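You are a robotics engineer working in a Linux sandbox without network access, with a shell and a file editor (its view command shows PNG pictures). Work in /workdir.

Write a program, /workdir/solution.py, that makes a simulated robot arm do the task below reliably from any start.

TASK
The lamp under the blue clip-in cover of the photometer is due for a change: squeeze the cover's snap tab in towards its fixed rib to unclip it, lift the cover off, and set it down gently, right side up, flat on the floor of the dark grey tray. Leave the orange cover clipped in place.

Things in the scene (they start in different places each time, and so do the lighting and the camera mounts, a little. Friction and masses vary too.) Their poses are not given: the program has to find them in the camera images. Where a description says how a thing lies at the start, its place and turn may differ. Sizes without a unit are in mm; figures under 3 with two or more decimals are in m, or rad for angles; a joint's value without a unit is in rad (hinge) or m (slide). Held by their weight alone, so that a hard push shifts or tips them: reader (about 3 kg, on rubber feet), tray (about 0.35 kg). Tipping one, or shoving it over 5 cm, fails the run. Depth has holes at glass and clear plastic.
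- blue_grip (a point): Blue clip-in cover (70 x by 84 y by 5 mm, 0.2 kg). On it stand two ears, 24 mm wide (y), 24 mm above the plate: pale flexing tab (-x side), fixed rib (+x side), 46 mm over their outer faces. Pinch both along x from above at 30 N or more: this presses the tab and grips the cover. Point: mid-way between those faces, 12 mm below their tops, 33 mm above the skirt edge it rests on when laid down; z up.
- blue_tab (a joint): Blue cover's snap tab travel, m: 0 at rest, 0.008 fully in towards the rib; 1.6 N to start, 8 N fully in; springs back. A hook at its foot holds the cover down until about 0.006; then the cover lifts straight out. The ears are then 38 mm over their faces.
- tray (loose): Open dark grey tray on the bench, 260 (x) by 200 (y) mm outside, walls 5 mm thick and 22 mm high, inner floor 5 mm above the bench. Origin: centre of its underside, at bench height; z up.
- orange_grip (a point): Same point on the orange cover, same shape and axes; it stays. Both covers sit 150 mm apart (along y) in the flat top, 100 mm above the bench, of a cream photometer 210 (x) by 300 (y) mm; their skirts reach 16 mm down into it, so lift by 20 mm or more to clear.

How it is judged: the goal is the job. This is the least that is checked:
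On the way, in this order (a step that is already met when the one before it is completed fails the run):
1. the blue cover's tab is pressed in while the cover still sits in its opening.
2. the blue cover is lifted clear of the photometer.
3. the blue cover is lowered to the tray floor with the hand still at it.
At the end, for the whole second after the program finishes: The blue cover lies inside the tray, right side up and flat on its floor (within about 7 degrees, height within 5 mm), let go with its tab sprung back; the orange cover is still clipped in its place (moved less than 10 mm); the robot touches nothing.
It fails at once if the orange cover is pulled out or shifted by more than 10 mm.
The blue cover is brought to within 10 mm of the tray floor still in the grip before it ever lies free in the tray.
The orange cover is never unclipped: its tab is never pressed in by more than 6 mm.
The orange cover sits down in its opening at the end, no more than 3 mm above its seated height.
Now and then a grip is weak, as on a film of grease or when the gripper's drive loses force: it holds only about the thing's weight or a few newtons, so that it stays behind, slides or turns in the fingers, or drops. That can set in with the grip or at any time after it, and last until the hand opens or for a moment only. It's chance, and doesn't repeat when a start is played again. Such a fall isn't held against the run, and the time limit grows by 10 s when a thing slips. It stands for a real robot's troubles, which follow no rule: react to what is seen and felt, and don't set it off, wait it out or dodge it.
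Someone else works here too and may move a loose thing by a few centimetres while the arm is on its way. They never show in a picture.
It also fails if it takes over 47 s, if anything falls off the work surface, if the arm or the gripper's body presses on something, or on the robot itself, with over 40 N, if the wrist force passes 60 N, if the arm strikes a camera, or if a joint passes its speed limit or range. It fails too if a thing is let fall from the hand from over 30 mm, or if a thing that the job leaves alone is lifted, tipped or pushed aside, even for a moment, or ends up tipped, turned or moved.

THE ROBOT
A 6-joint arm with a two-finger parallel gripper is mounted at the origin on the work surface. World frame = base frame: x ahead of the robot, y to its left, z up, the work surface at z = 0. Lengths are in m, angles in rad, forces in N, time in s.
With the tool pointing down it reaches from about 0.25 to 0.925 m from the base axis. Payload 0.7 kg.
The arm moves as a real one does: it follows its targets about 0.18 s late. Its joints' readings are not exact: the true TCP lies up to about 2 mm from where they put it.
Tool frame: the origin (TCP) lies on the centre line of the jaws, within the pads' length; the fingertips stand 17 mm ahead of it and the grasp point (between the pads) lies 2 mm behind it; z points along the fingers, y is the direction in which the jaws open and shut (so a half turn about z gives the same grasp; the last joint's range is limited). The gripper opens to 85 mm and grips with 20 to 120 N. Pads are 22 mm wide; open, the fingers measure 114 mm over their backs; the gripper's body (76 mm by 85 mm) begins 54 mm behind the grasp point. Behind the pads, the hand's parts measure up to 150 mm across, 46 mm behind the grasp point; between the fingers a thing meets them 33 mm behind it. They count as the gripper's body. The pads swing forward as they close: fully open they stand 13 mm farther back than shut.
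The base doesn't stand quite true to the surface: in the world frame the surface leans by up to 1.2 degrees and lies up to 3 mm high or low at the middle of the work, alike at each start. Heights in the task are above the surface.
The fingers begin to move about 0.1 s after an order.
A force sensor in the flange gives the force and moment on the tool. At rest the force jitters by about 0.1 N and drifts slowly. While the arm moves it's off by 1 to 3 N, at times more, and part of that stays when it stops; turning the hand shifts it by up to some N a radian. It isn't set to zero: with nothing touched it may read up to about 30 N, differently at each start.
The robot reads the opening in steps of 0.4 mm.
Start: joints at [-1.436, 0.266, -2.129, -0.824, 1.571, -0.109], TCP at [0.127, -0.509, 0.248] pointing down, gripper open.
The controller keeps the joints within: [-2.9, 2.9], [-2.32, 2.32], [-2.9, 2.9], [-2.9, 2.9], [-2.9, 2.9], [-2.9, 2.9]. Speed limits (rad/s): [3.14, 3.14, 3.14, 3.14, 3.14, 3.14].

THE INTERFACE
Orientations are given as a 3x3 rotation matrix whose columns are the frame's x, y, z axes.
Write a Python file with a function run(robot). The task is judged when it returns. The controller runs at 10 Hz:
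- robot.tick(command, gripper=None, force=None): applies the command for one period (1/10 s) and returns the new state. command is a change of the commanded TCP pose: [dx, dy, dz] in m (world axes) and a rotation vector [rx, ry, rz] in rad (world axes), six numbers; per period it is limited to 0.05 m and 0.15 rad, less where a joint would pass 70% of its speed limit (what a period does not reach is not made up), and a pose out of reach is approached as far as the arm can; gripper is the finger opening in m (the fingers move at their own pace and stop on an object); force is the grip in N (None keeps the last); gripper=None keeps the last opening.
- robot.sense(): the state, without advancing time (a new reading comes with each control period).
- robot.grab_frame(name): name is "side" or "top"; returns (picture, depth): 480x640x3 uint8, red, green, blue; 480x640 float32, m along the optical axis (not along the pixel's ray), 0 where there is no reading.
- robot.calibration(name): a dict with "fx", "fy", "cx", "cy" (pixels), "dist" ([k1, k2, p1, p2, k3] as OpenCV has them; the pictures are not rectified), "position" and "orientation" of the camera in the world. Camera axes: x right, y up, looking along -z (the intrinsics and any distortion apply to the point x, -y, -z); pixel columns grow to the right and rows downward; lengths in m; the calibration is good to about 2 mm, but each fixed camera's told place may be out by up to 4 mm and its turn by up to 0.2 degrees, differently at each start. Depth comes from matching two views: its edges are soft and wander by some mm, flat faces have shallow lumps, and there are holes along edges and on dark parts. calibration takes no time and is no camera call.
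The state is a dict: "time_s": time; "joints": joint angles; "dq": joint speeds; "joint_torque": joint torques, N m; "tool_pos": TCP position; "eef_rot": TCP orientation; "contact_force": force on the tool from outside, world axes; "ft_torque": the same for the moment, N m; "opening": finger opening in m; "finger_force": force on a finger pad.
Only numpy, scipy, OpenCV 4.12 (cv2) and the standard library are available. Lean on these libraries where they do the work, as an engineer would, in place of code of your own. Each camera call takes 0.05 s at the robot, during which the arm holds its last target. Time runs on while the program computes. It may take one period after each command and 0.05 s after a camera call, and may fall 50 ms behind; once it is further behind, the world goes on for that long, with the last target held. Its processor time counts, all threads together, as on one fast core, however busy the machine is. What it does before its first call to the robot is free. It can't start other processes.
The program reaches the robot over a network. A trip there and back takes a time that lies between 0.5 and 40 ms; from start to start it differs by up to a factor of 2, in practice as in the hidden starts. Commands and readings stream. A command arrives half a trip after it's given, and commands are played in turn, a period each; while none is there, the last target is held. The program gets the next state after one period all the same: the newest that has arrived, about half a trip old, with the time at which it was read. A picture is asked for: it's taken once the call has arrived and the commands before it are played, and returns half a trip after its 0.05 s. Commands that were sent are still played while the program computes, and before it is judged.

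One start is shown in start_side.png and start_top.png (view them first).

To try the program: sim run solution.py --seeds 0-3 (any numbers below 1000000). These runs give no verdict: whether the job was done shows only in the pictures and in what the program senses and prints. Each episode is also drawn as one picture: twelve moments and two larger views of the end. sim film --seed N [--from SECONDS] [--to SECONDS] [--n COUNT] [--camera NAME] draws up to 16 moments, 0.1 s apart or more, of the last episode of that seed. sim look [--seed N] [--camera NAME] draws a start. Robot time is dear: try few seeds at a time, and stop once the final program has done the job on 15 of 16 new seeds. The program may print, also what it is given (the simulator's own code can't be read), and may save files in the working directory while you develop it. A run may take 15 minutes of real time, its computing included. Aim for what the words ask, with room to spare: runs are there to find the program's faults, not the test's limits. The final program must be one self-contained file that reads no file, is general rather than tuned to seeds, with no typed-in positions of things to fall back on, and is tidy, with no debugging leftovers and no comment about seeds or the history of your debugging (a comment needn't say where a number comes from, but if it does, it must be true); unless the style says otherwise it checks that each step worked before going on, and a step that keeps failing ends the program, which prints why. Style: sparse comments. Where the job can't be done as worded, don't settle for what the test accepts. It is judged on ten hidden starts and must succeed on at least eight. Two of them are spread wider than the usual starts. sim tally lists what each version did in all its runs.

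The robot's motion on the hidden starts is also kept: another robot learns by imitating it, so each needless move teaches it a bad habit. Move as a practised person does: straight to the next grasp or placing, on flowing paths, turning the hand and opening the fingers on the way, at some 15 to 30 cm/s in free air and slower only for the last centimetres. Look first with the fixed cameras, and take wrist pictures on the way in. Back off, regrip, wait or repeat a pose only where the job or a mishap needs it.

View /workdir/start_side.png

View /workdir/start_top.png

```bash
cd /workdir; ls -la; sim --help; sim run --help; sim look --help; sim film --help; which python python3; python3 -c "import numpy,scipy,cv2;print(numpy.__version__,scipy.__version__,cv2.__version__)"; nproc
```

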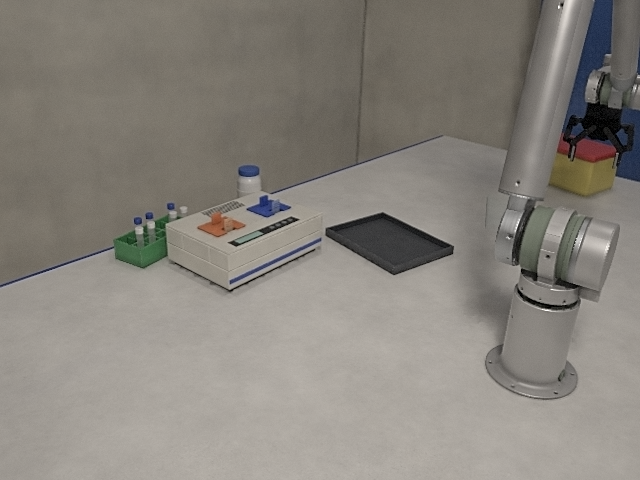

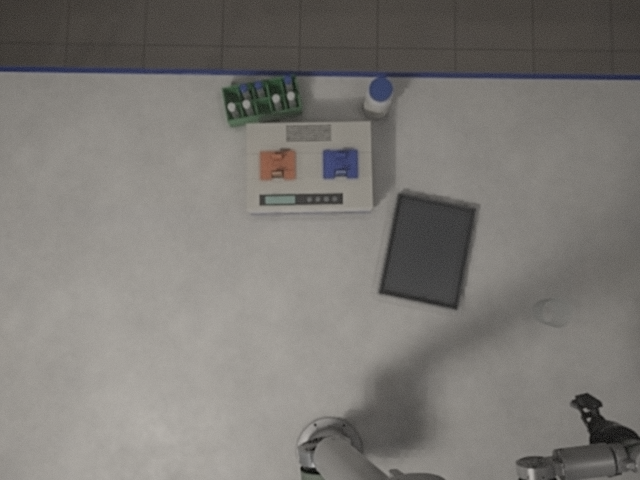

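```text
total 740
drwxr-xr-x  3 agent agent   4096 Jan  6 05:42 .
drwxr-xr-x 23 root  root    4096 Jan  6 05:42 ..
drwxr-xr-x  2 agent agent   4096 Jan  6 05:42 pics
-rw-r--r--  1 agent agent 369417 Jan  1  1970 start_side.png
-rw-r--r--  1 agent agent 370667 Jan  1  1970 start_top.png
usage: sim [-h] {run,look,film,tally} ...

positional arguments:
  {run,look,film,tally}

options:
  -h, --help            show this help message and exit
usage: sim run [-h] [--seeds SEEDS] [--film] program

positional arguments:
  program

options:
  -h, --help     show this help message and exit
  --seeds SEEDS
  --film
usage: sim look [-h] [--seed SEED] [--camera CAMERA]

options:
  -h, --help       show this help message and exit
  --seed SEED
  --camera CAMERA
usage: sim film [-h] [--seed SEED] [--from START] [--to STOP] [--n N]
                [--camera CAMERA]

options:
  -h, --help       show this help message and exit
  --seed SEED
  --from START
  --to STOP
  --n N
  --camera CAMERA
/bin/python
/bin/python3
2.3.5 1.16.1 4.12.0
4
```

```bash
cd /workdir; mkdir -p data; cat > grab.py <<'E'
import numpy as np, pickle, time, os
def run(robot):
    s=robot.sense(); d={'s':s}
    for n in ('top','side'):
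        d[n]=[robot.grab_frame(n) for _ in range(3)]; d[n+'_cal']=robot.calibration(n)
    k=len(os.listdir('/workdir/data'))
    pickle.dump(d,open(f'/workdir/data/d{k}.pkl','wb'))
    print(k, robot.sense()['time_s'])
    if k==0: print(s,d['top_cal'],d['side_cal'])
E
sim run grab.py --seeds 0-0; ls data pics; sim tally
```

```text
seed 0: ran (1.8 s)
  peaks (forces smoothed over 0.04 s; joint_speed as a share of its limit): {'wrist_N': 0.01, 'joint_speed': 0.0}
  printed:
    0 0.4833
    {'time_s': 0.0, 'joints': array([-1.43612337,  0.26619127, -2.12902851, -0.82312769,  1.57079949,
           -0.10915388]), 'dq': array([ 5.04598369e-04, -2.60566367e-04, -1.08722846e-03,  2.86404248e-04,
           -1.08017133e-03, -7.49464226e-05]), 'joint_torque': array([ 8.18268222e-02, -2.13802093e+01,  9.18713797e+00, -2.52556395e+00,
           -7.66741635e-04,  4.09072938e-03]), 'tool_pos': array([ 0.12667563, -0.50919719,  0.24781259]), 'eef_rot': array([[ 2.41417917e-01, -9.70421228e-01, -1.70846342e-04],
           [-9.70420389e-01, -2.41417935e-01,  1.28444761e-03],
           [-1.28770060e-03, -1.44295893e-04, -9.99999161e-01]]), 'contact_force': array([  4.31385186,   8.10090373, -13.55687266]), 'ft_torque': array([ 0.28032119, -0.01916658,  0.07842086]), 'finger_force': 0.0, 'opening': 0.08530499999999999} {'fx': 551.7820138143111, 'fy': 551.7820138143111, 'cx': 324.5307376273784, 'cy': 234.04169255564355, 'dist': array([0.00753341, 0.        , 0.        , 0.        , 0.        ]), 'position': array([ 0.40887802, -0.00495314,  1.37766224]), 'orientation': array([[-5.92646416e-03,  9.96872501e-01, -7.88041454e-02],
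           [-9.99981739e-01, -6.00124877e-03, -7.12195325e-04],
           [-1.18289122e-03,  7.87984856e-02,  9.96889863e-01]])} {'fx': 617.4596574241582, 'fy': 617.4596574241582, 'cx': 314.9328933347666, 'cy': 230.7283756035982, 'dist': array([-0.03096719,  0.        ,  0.        ,  0.        ,  0.        ]), 'position': array([-0.3030032 ,  0.90910323,  0.67119679]), 'orientation': array([[-0.74036483,  0.29905186, -0.60201985],
           [-0.67198584, -0.30638632,  0.67421246],
           [ 0.01717385,  0.90371201,  0.42779628]])}
1 run
data:
d0.pkl

pics:
version 1, grab.py: 1 runs, on seeds 0; peak wrist force 0 N, highest fall 0 mm, largest shift of a thing to be left alone 0 mm
The program as it stands hasn't run.
```

```bash
cd /workdir; sim run grab.py --seeds 1-7 | grep -v peaks; cat > v.py <<'E'
import pickle,cv2,numpy as np
T=[];S=[]
for k in range(8):
    d=pickle.load(open(f'data/d{k}.pkl','rb'))
    T.append(d['top'][0][0]);S.append(d['side'][0][0])
for n,A in(('t',T),('s',S)):
    cv2.imwrite(f'pics/all_{n}.png',np.vstack([np.hstack(A[i:i+3]+[A[0]*0]*(3-len(A[i:i+3]))) for i in (0,3,6)])[...,::-1])
E
python v.py
```

View /workdir/pics/all_t.png

View /workdir/pics/all_s.png

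```text
seed 1: ran (1.77 s)
  printed:
    3 0.4583
seed 2: ran (1.76 s)
  printed:
    2 0.45
seed 3: ran (1.8 s)
  printed:
    1 0.4833
seed 4: ran (1.76 s)
  printed:
    4 0.45
seed 5: ran (1.8 s)
  printed:
    6 0.4833
seed 6: ran (1.78 s)
  printed:
    7 0.4667
seed 7: ran (1.83 s)
  printed:
    5 0.5167
7 run
```

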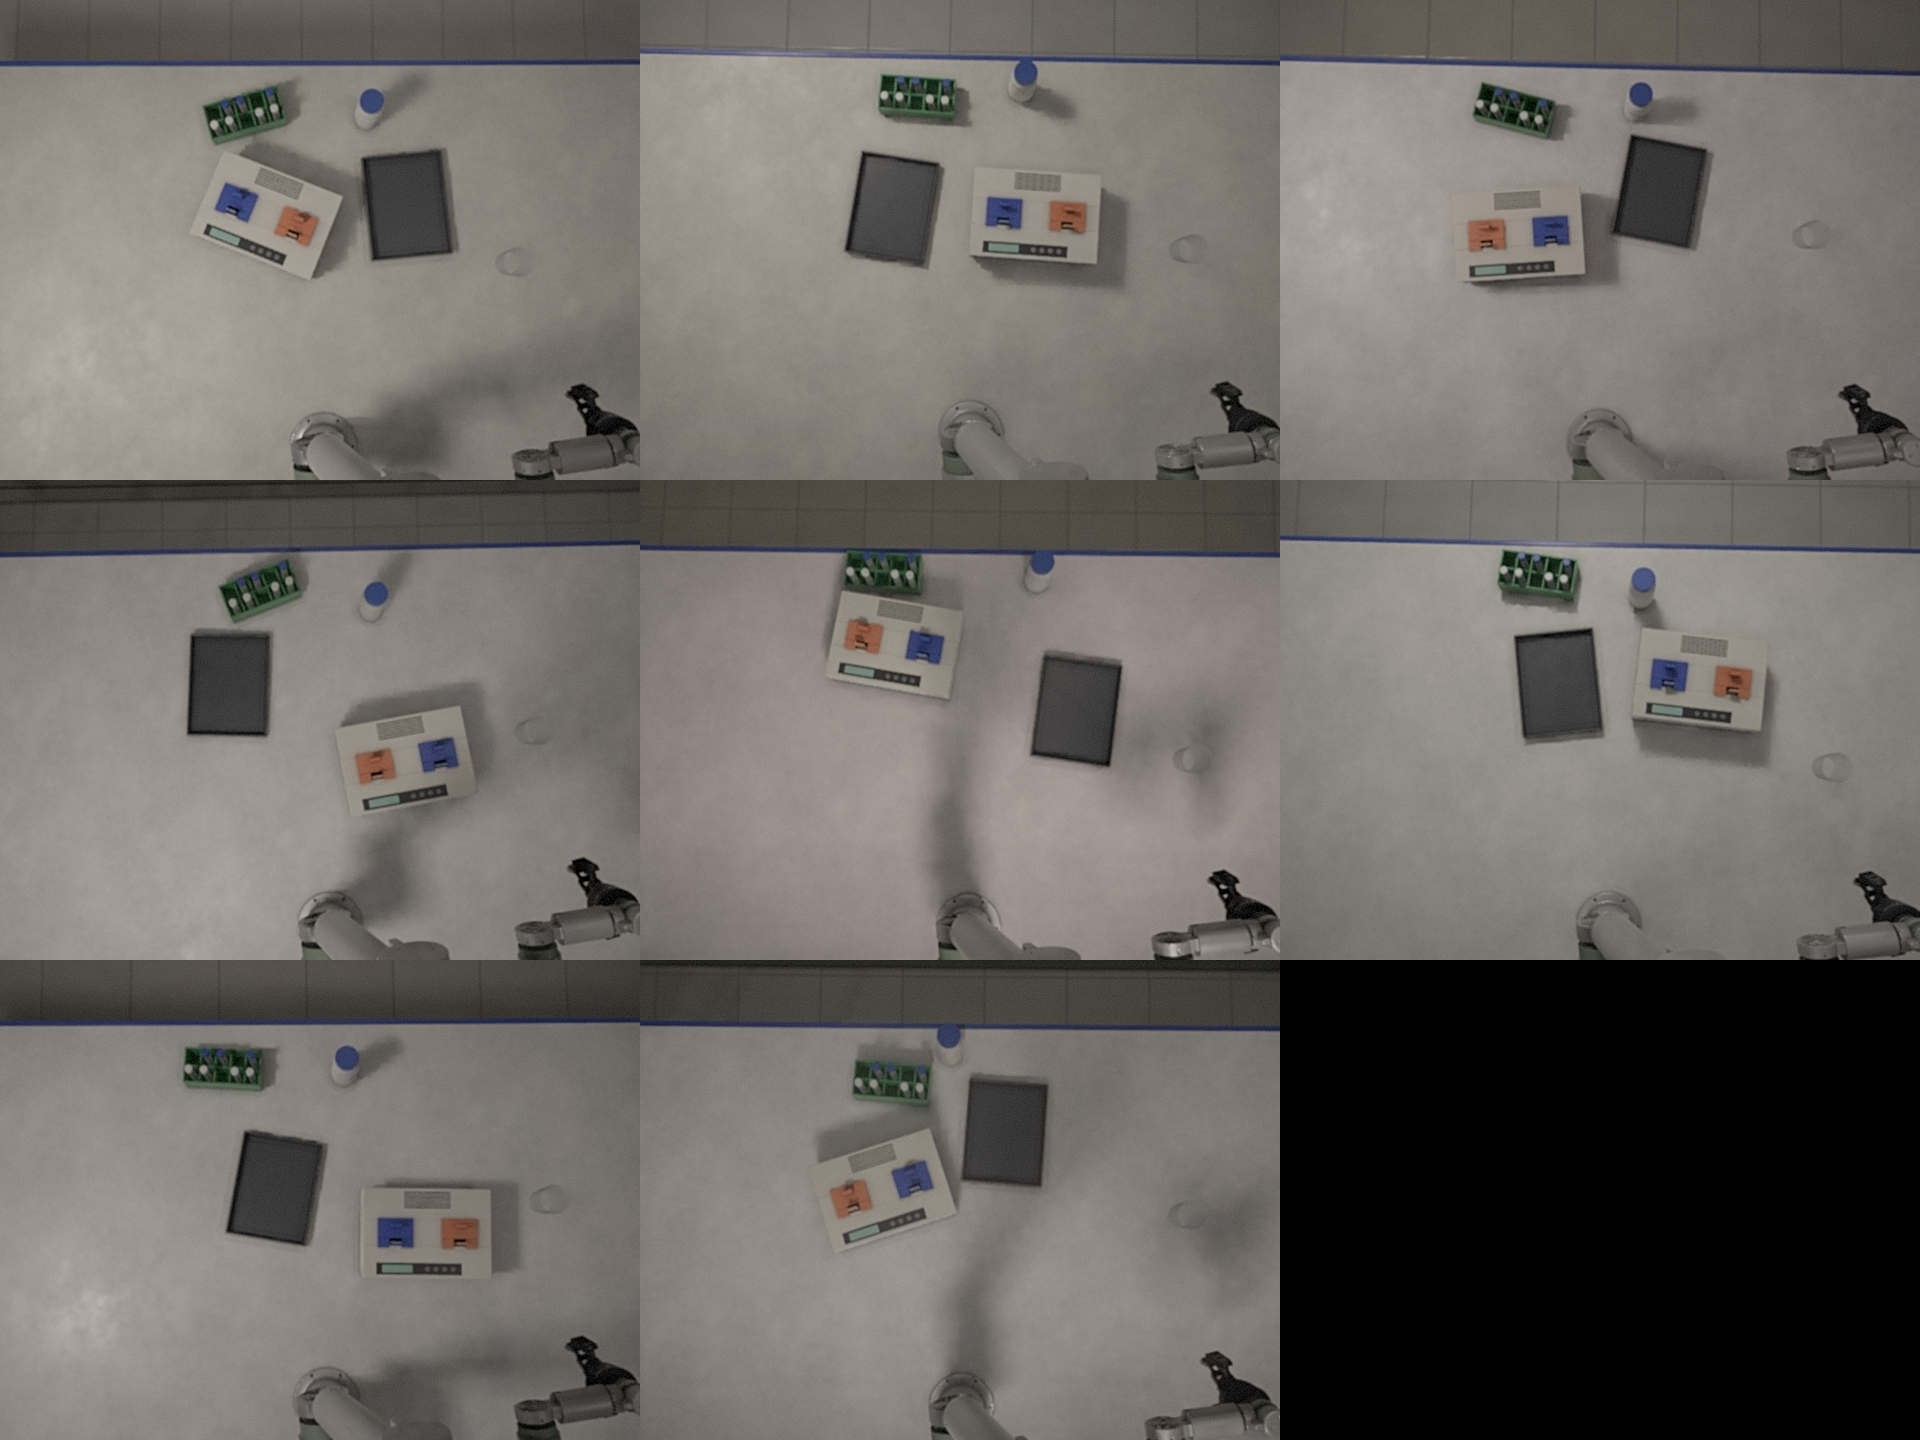

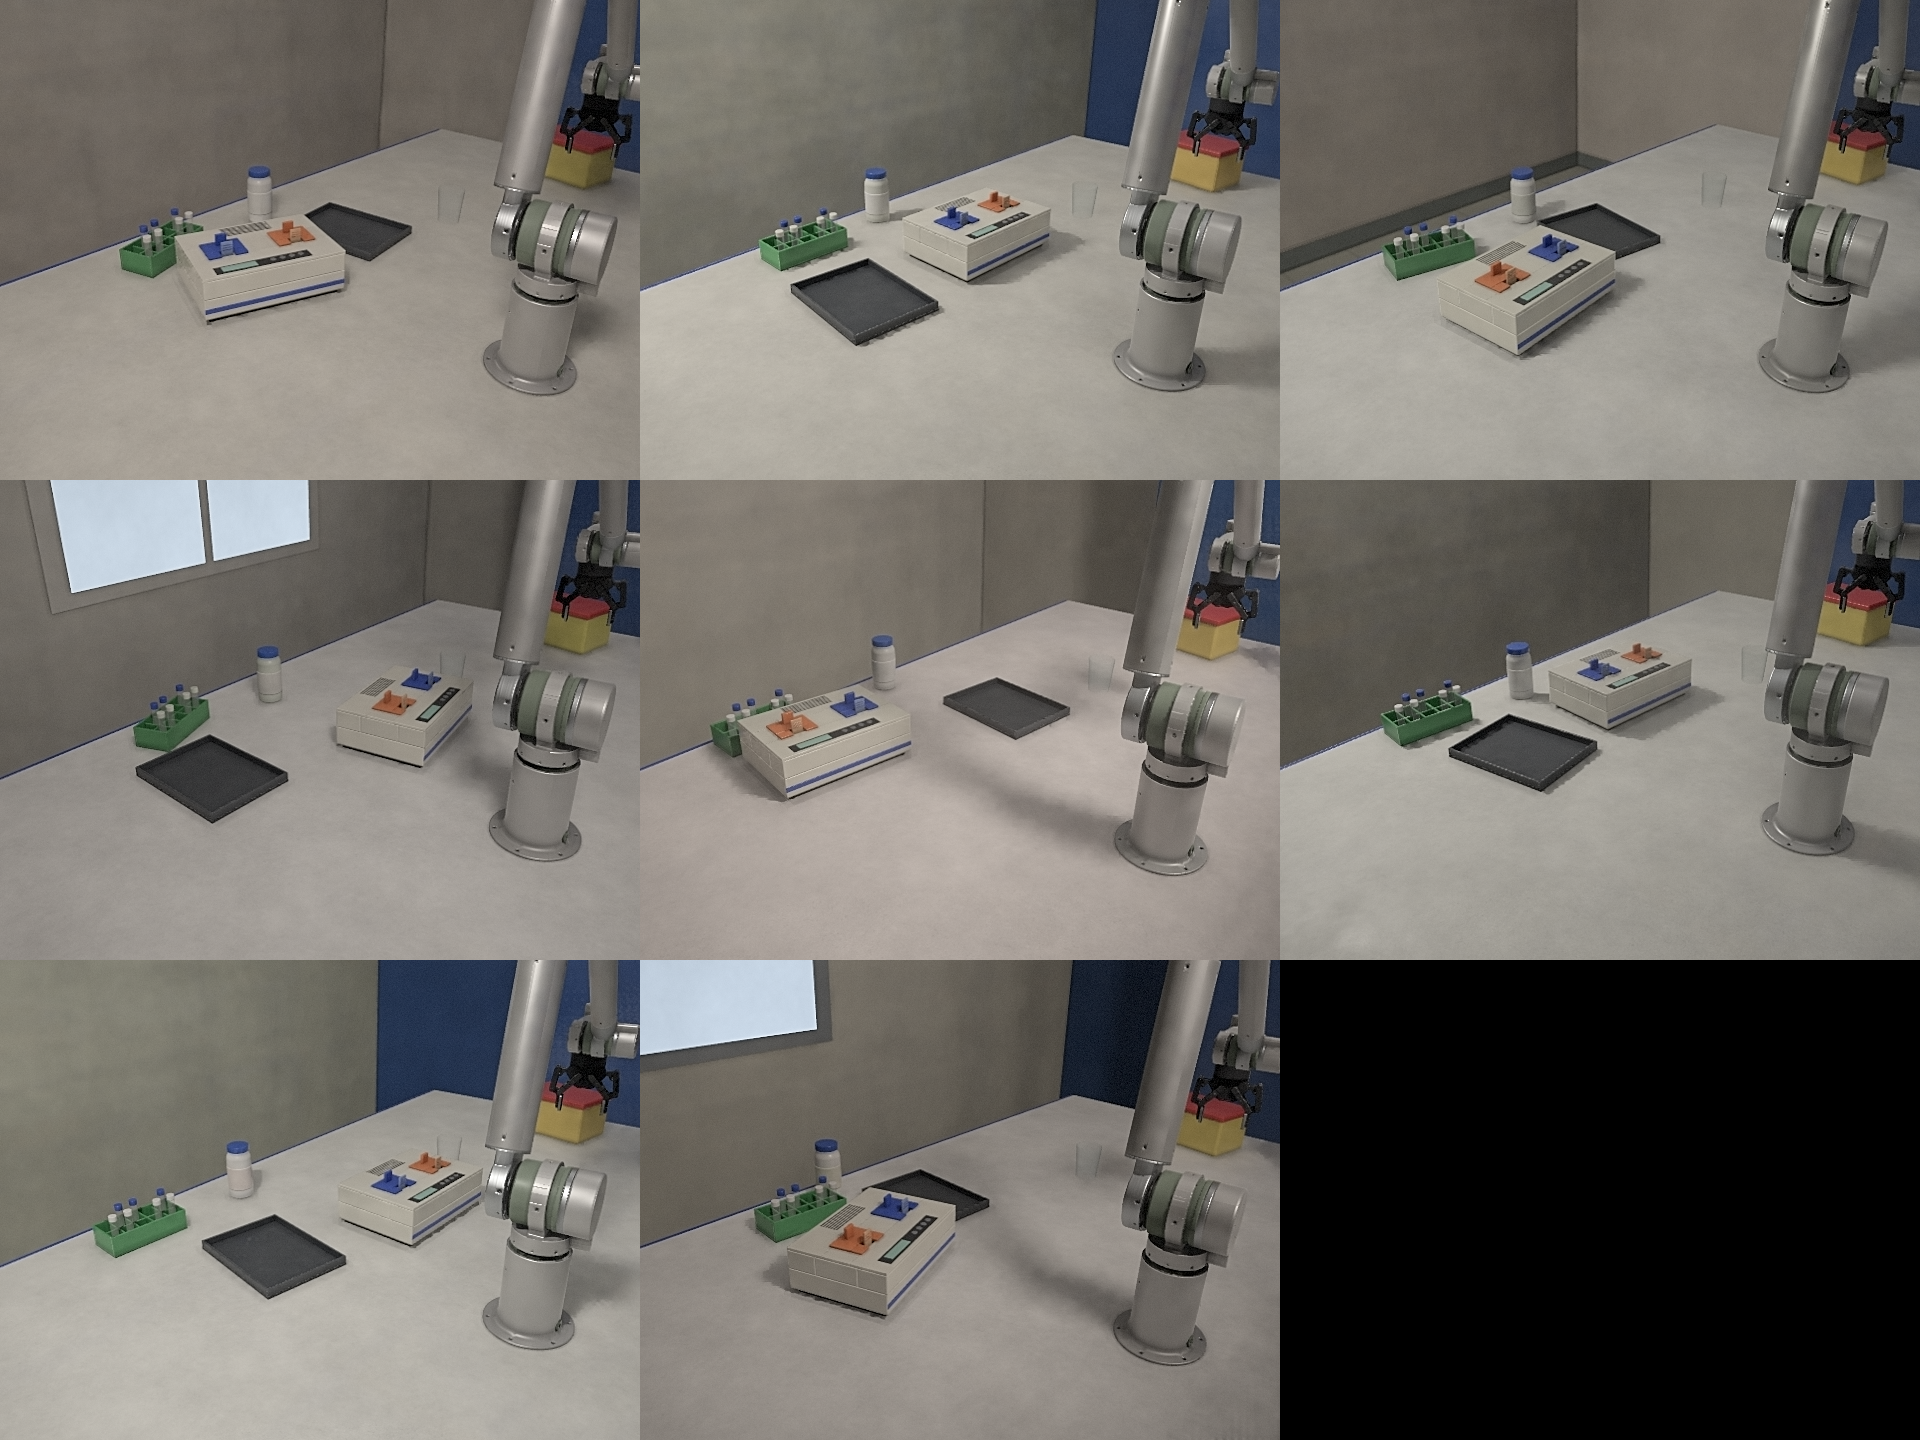

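```bash
cd /workdir; cat > v2.py <<'E'
import pickle,cv2,numpy as np
def cloud(D,c):
    u,v=np.meshgrid(np.arange(640.),np.arange(480.))
    K=np.array([[c['fx'],0,c['cx']],[0,c['fy'],c['cy']],[0,0,1]])
    n=cv2.undistortPoints(np.stack([u,v],-1).reshape(-1,1,2),K,c['dist']).reshape(480,640,2)
    r=np.stack([n[...,0],-n[...,1],-np.ones_like(u)],-1)@c['orientation'].T
    return c['position']+r*D[...,None]
if __name__=='__main__':
  rows=[]
  for k in (0,1,3,4):
    d=pickle.load(open(f'data/d{k}.pkl','rb'));row=[]
    for n in('top','side'):
        I,D=d[n][0];P=cloud(D,d[n+'_cal'])
        f=I.astype(int)
        m=(f[...,2]-f[...,0]>35)&(P[...,2]>.08)&(P[...,2]<.14)&(P[...,0]<.8)&(P[...,0]>.3)&(abs(P[...,1])<.4)&(D>0)
        v,u=np.median(np.argwhere(m),0).astype(int)
        sl=np.s_[v-30:v+30,u-36:u+36]
        row.append(cv2.resize(I[sl][...,::-1],None,fx=6,fy=6,interpolation=cv2.INTER_CUBIC))
        z=cv2.applyColorMap(np.clip((P[...,2][sl]-.08)/.06*255,0,255).astype('u1'),cv2.COLORMAP_JET);z[D[sl]==0]=0
        row.append(cv2.resize(z,None,fx=6,fy=6,interpolation=0))
        ok=(D>0)&(abs(P[...,2])<.025)&(P[...,0]<.9)&(P[...,0]>.1)&(abs(P[...,1])<.6)
        Q=P[ok]
        for t in(.01,.005,.004):
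            w=np.linalg.lstsq(np.c_[Q[:,:2]-[.55,0],np.ones(len(Q))],Q[:,2],rcond=None)[0];e=Q[:,2]-np.c_[Q[:,:2]-[.55,0],np.ones(len(Q))]@w;Q=Q[abs(e)<t]
        print(k,n,w.round(4),e.std().round(4),np.median(P[m],0).round(4), np.std((d[n][1][1]-D)[ok&(d[n][1][1]>0)]))
    rows.append(np.hstack(row))
  cv2.imwrite('pics/z.png',np.vstack(rows))
E
python v2.py
```

View /workdir/pics/z.png

```text
0 top [-0.0047  0.004   0.0043] 0.0026 [0.5891 0.1963 0.1087] 0.0046493784
0 side [-0.0083  0.0036 -0.0033] 0.0024 [0.5755 0.2051 0.1042] 0.005805473
1 top [-0.0045  0.0012  0.0024] 0.0026 [ 0.5471 -0.0687  0.1099] 0.004779898
1 side [-0.0032 -0.0029  0.001 ] 0.0024 [ 0.5549 -0.068   0.1052] 0.005764035
3 top [-0.0068  0.0064 -0.0031] 0.0026 [ 0.417  -0.2387  0.1037] 0.0048693037
3 side [-0.0062  0.0011  0.0004] 0.0023 [ 0.4241 -0.2536  0.1029] 0.006043735
4 top [-0.0056  0.0039 -0.0046] 0.0026 [0.678  0.1144 0.0992] 0.004832106
4 side [-0.0083  0.0006 -0.0042] 0.0023 [0.678  0.1196 0.1013] 0.006020632
```

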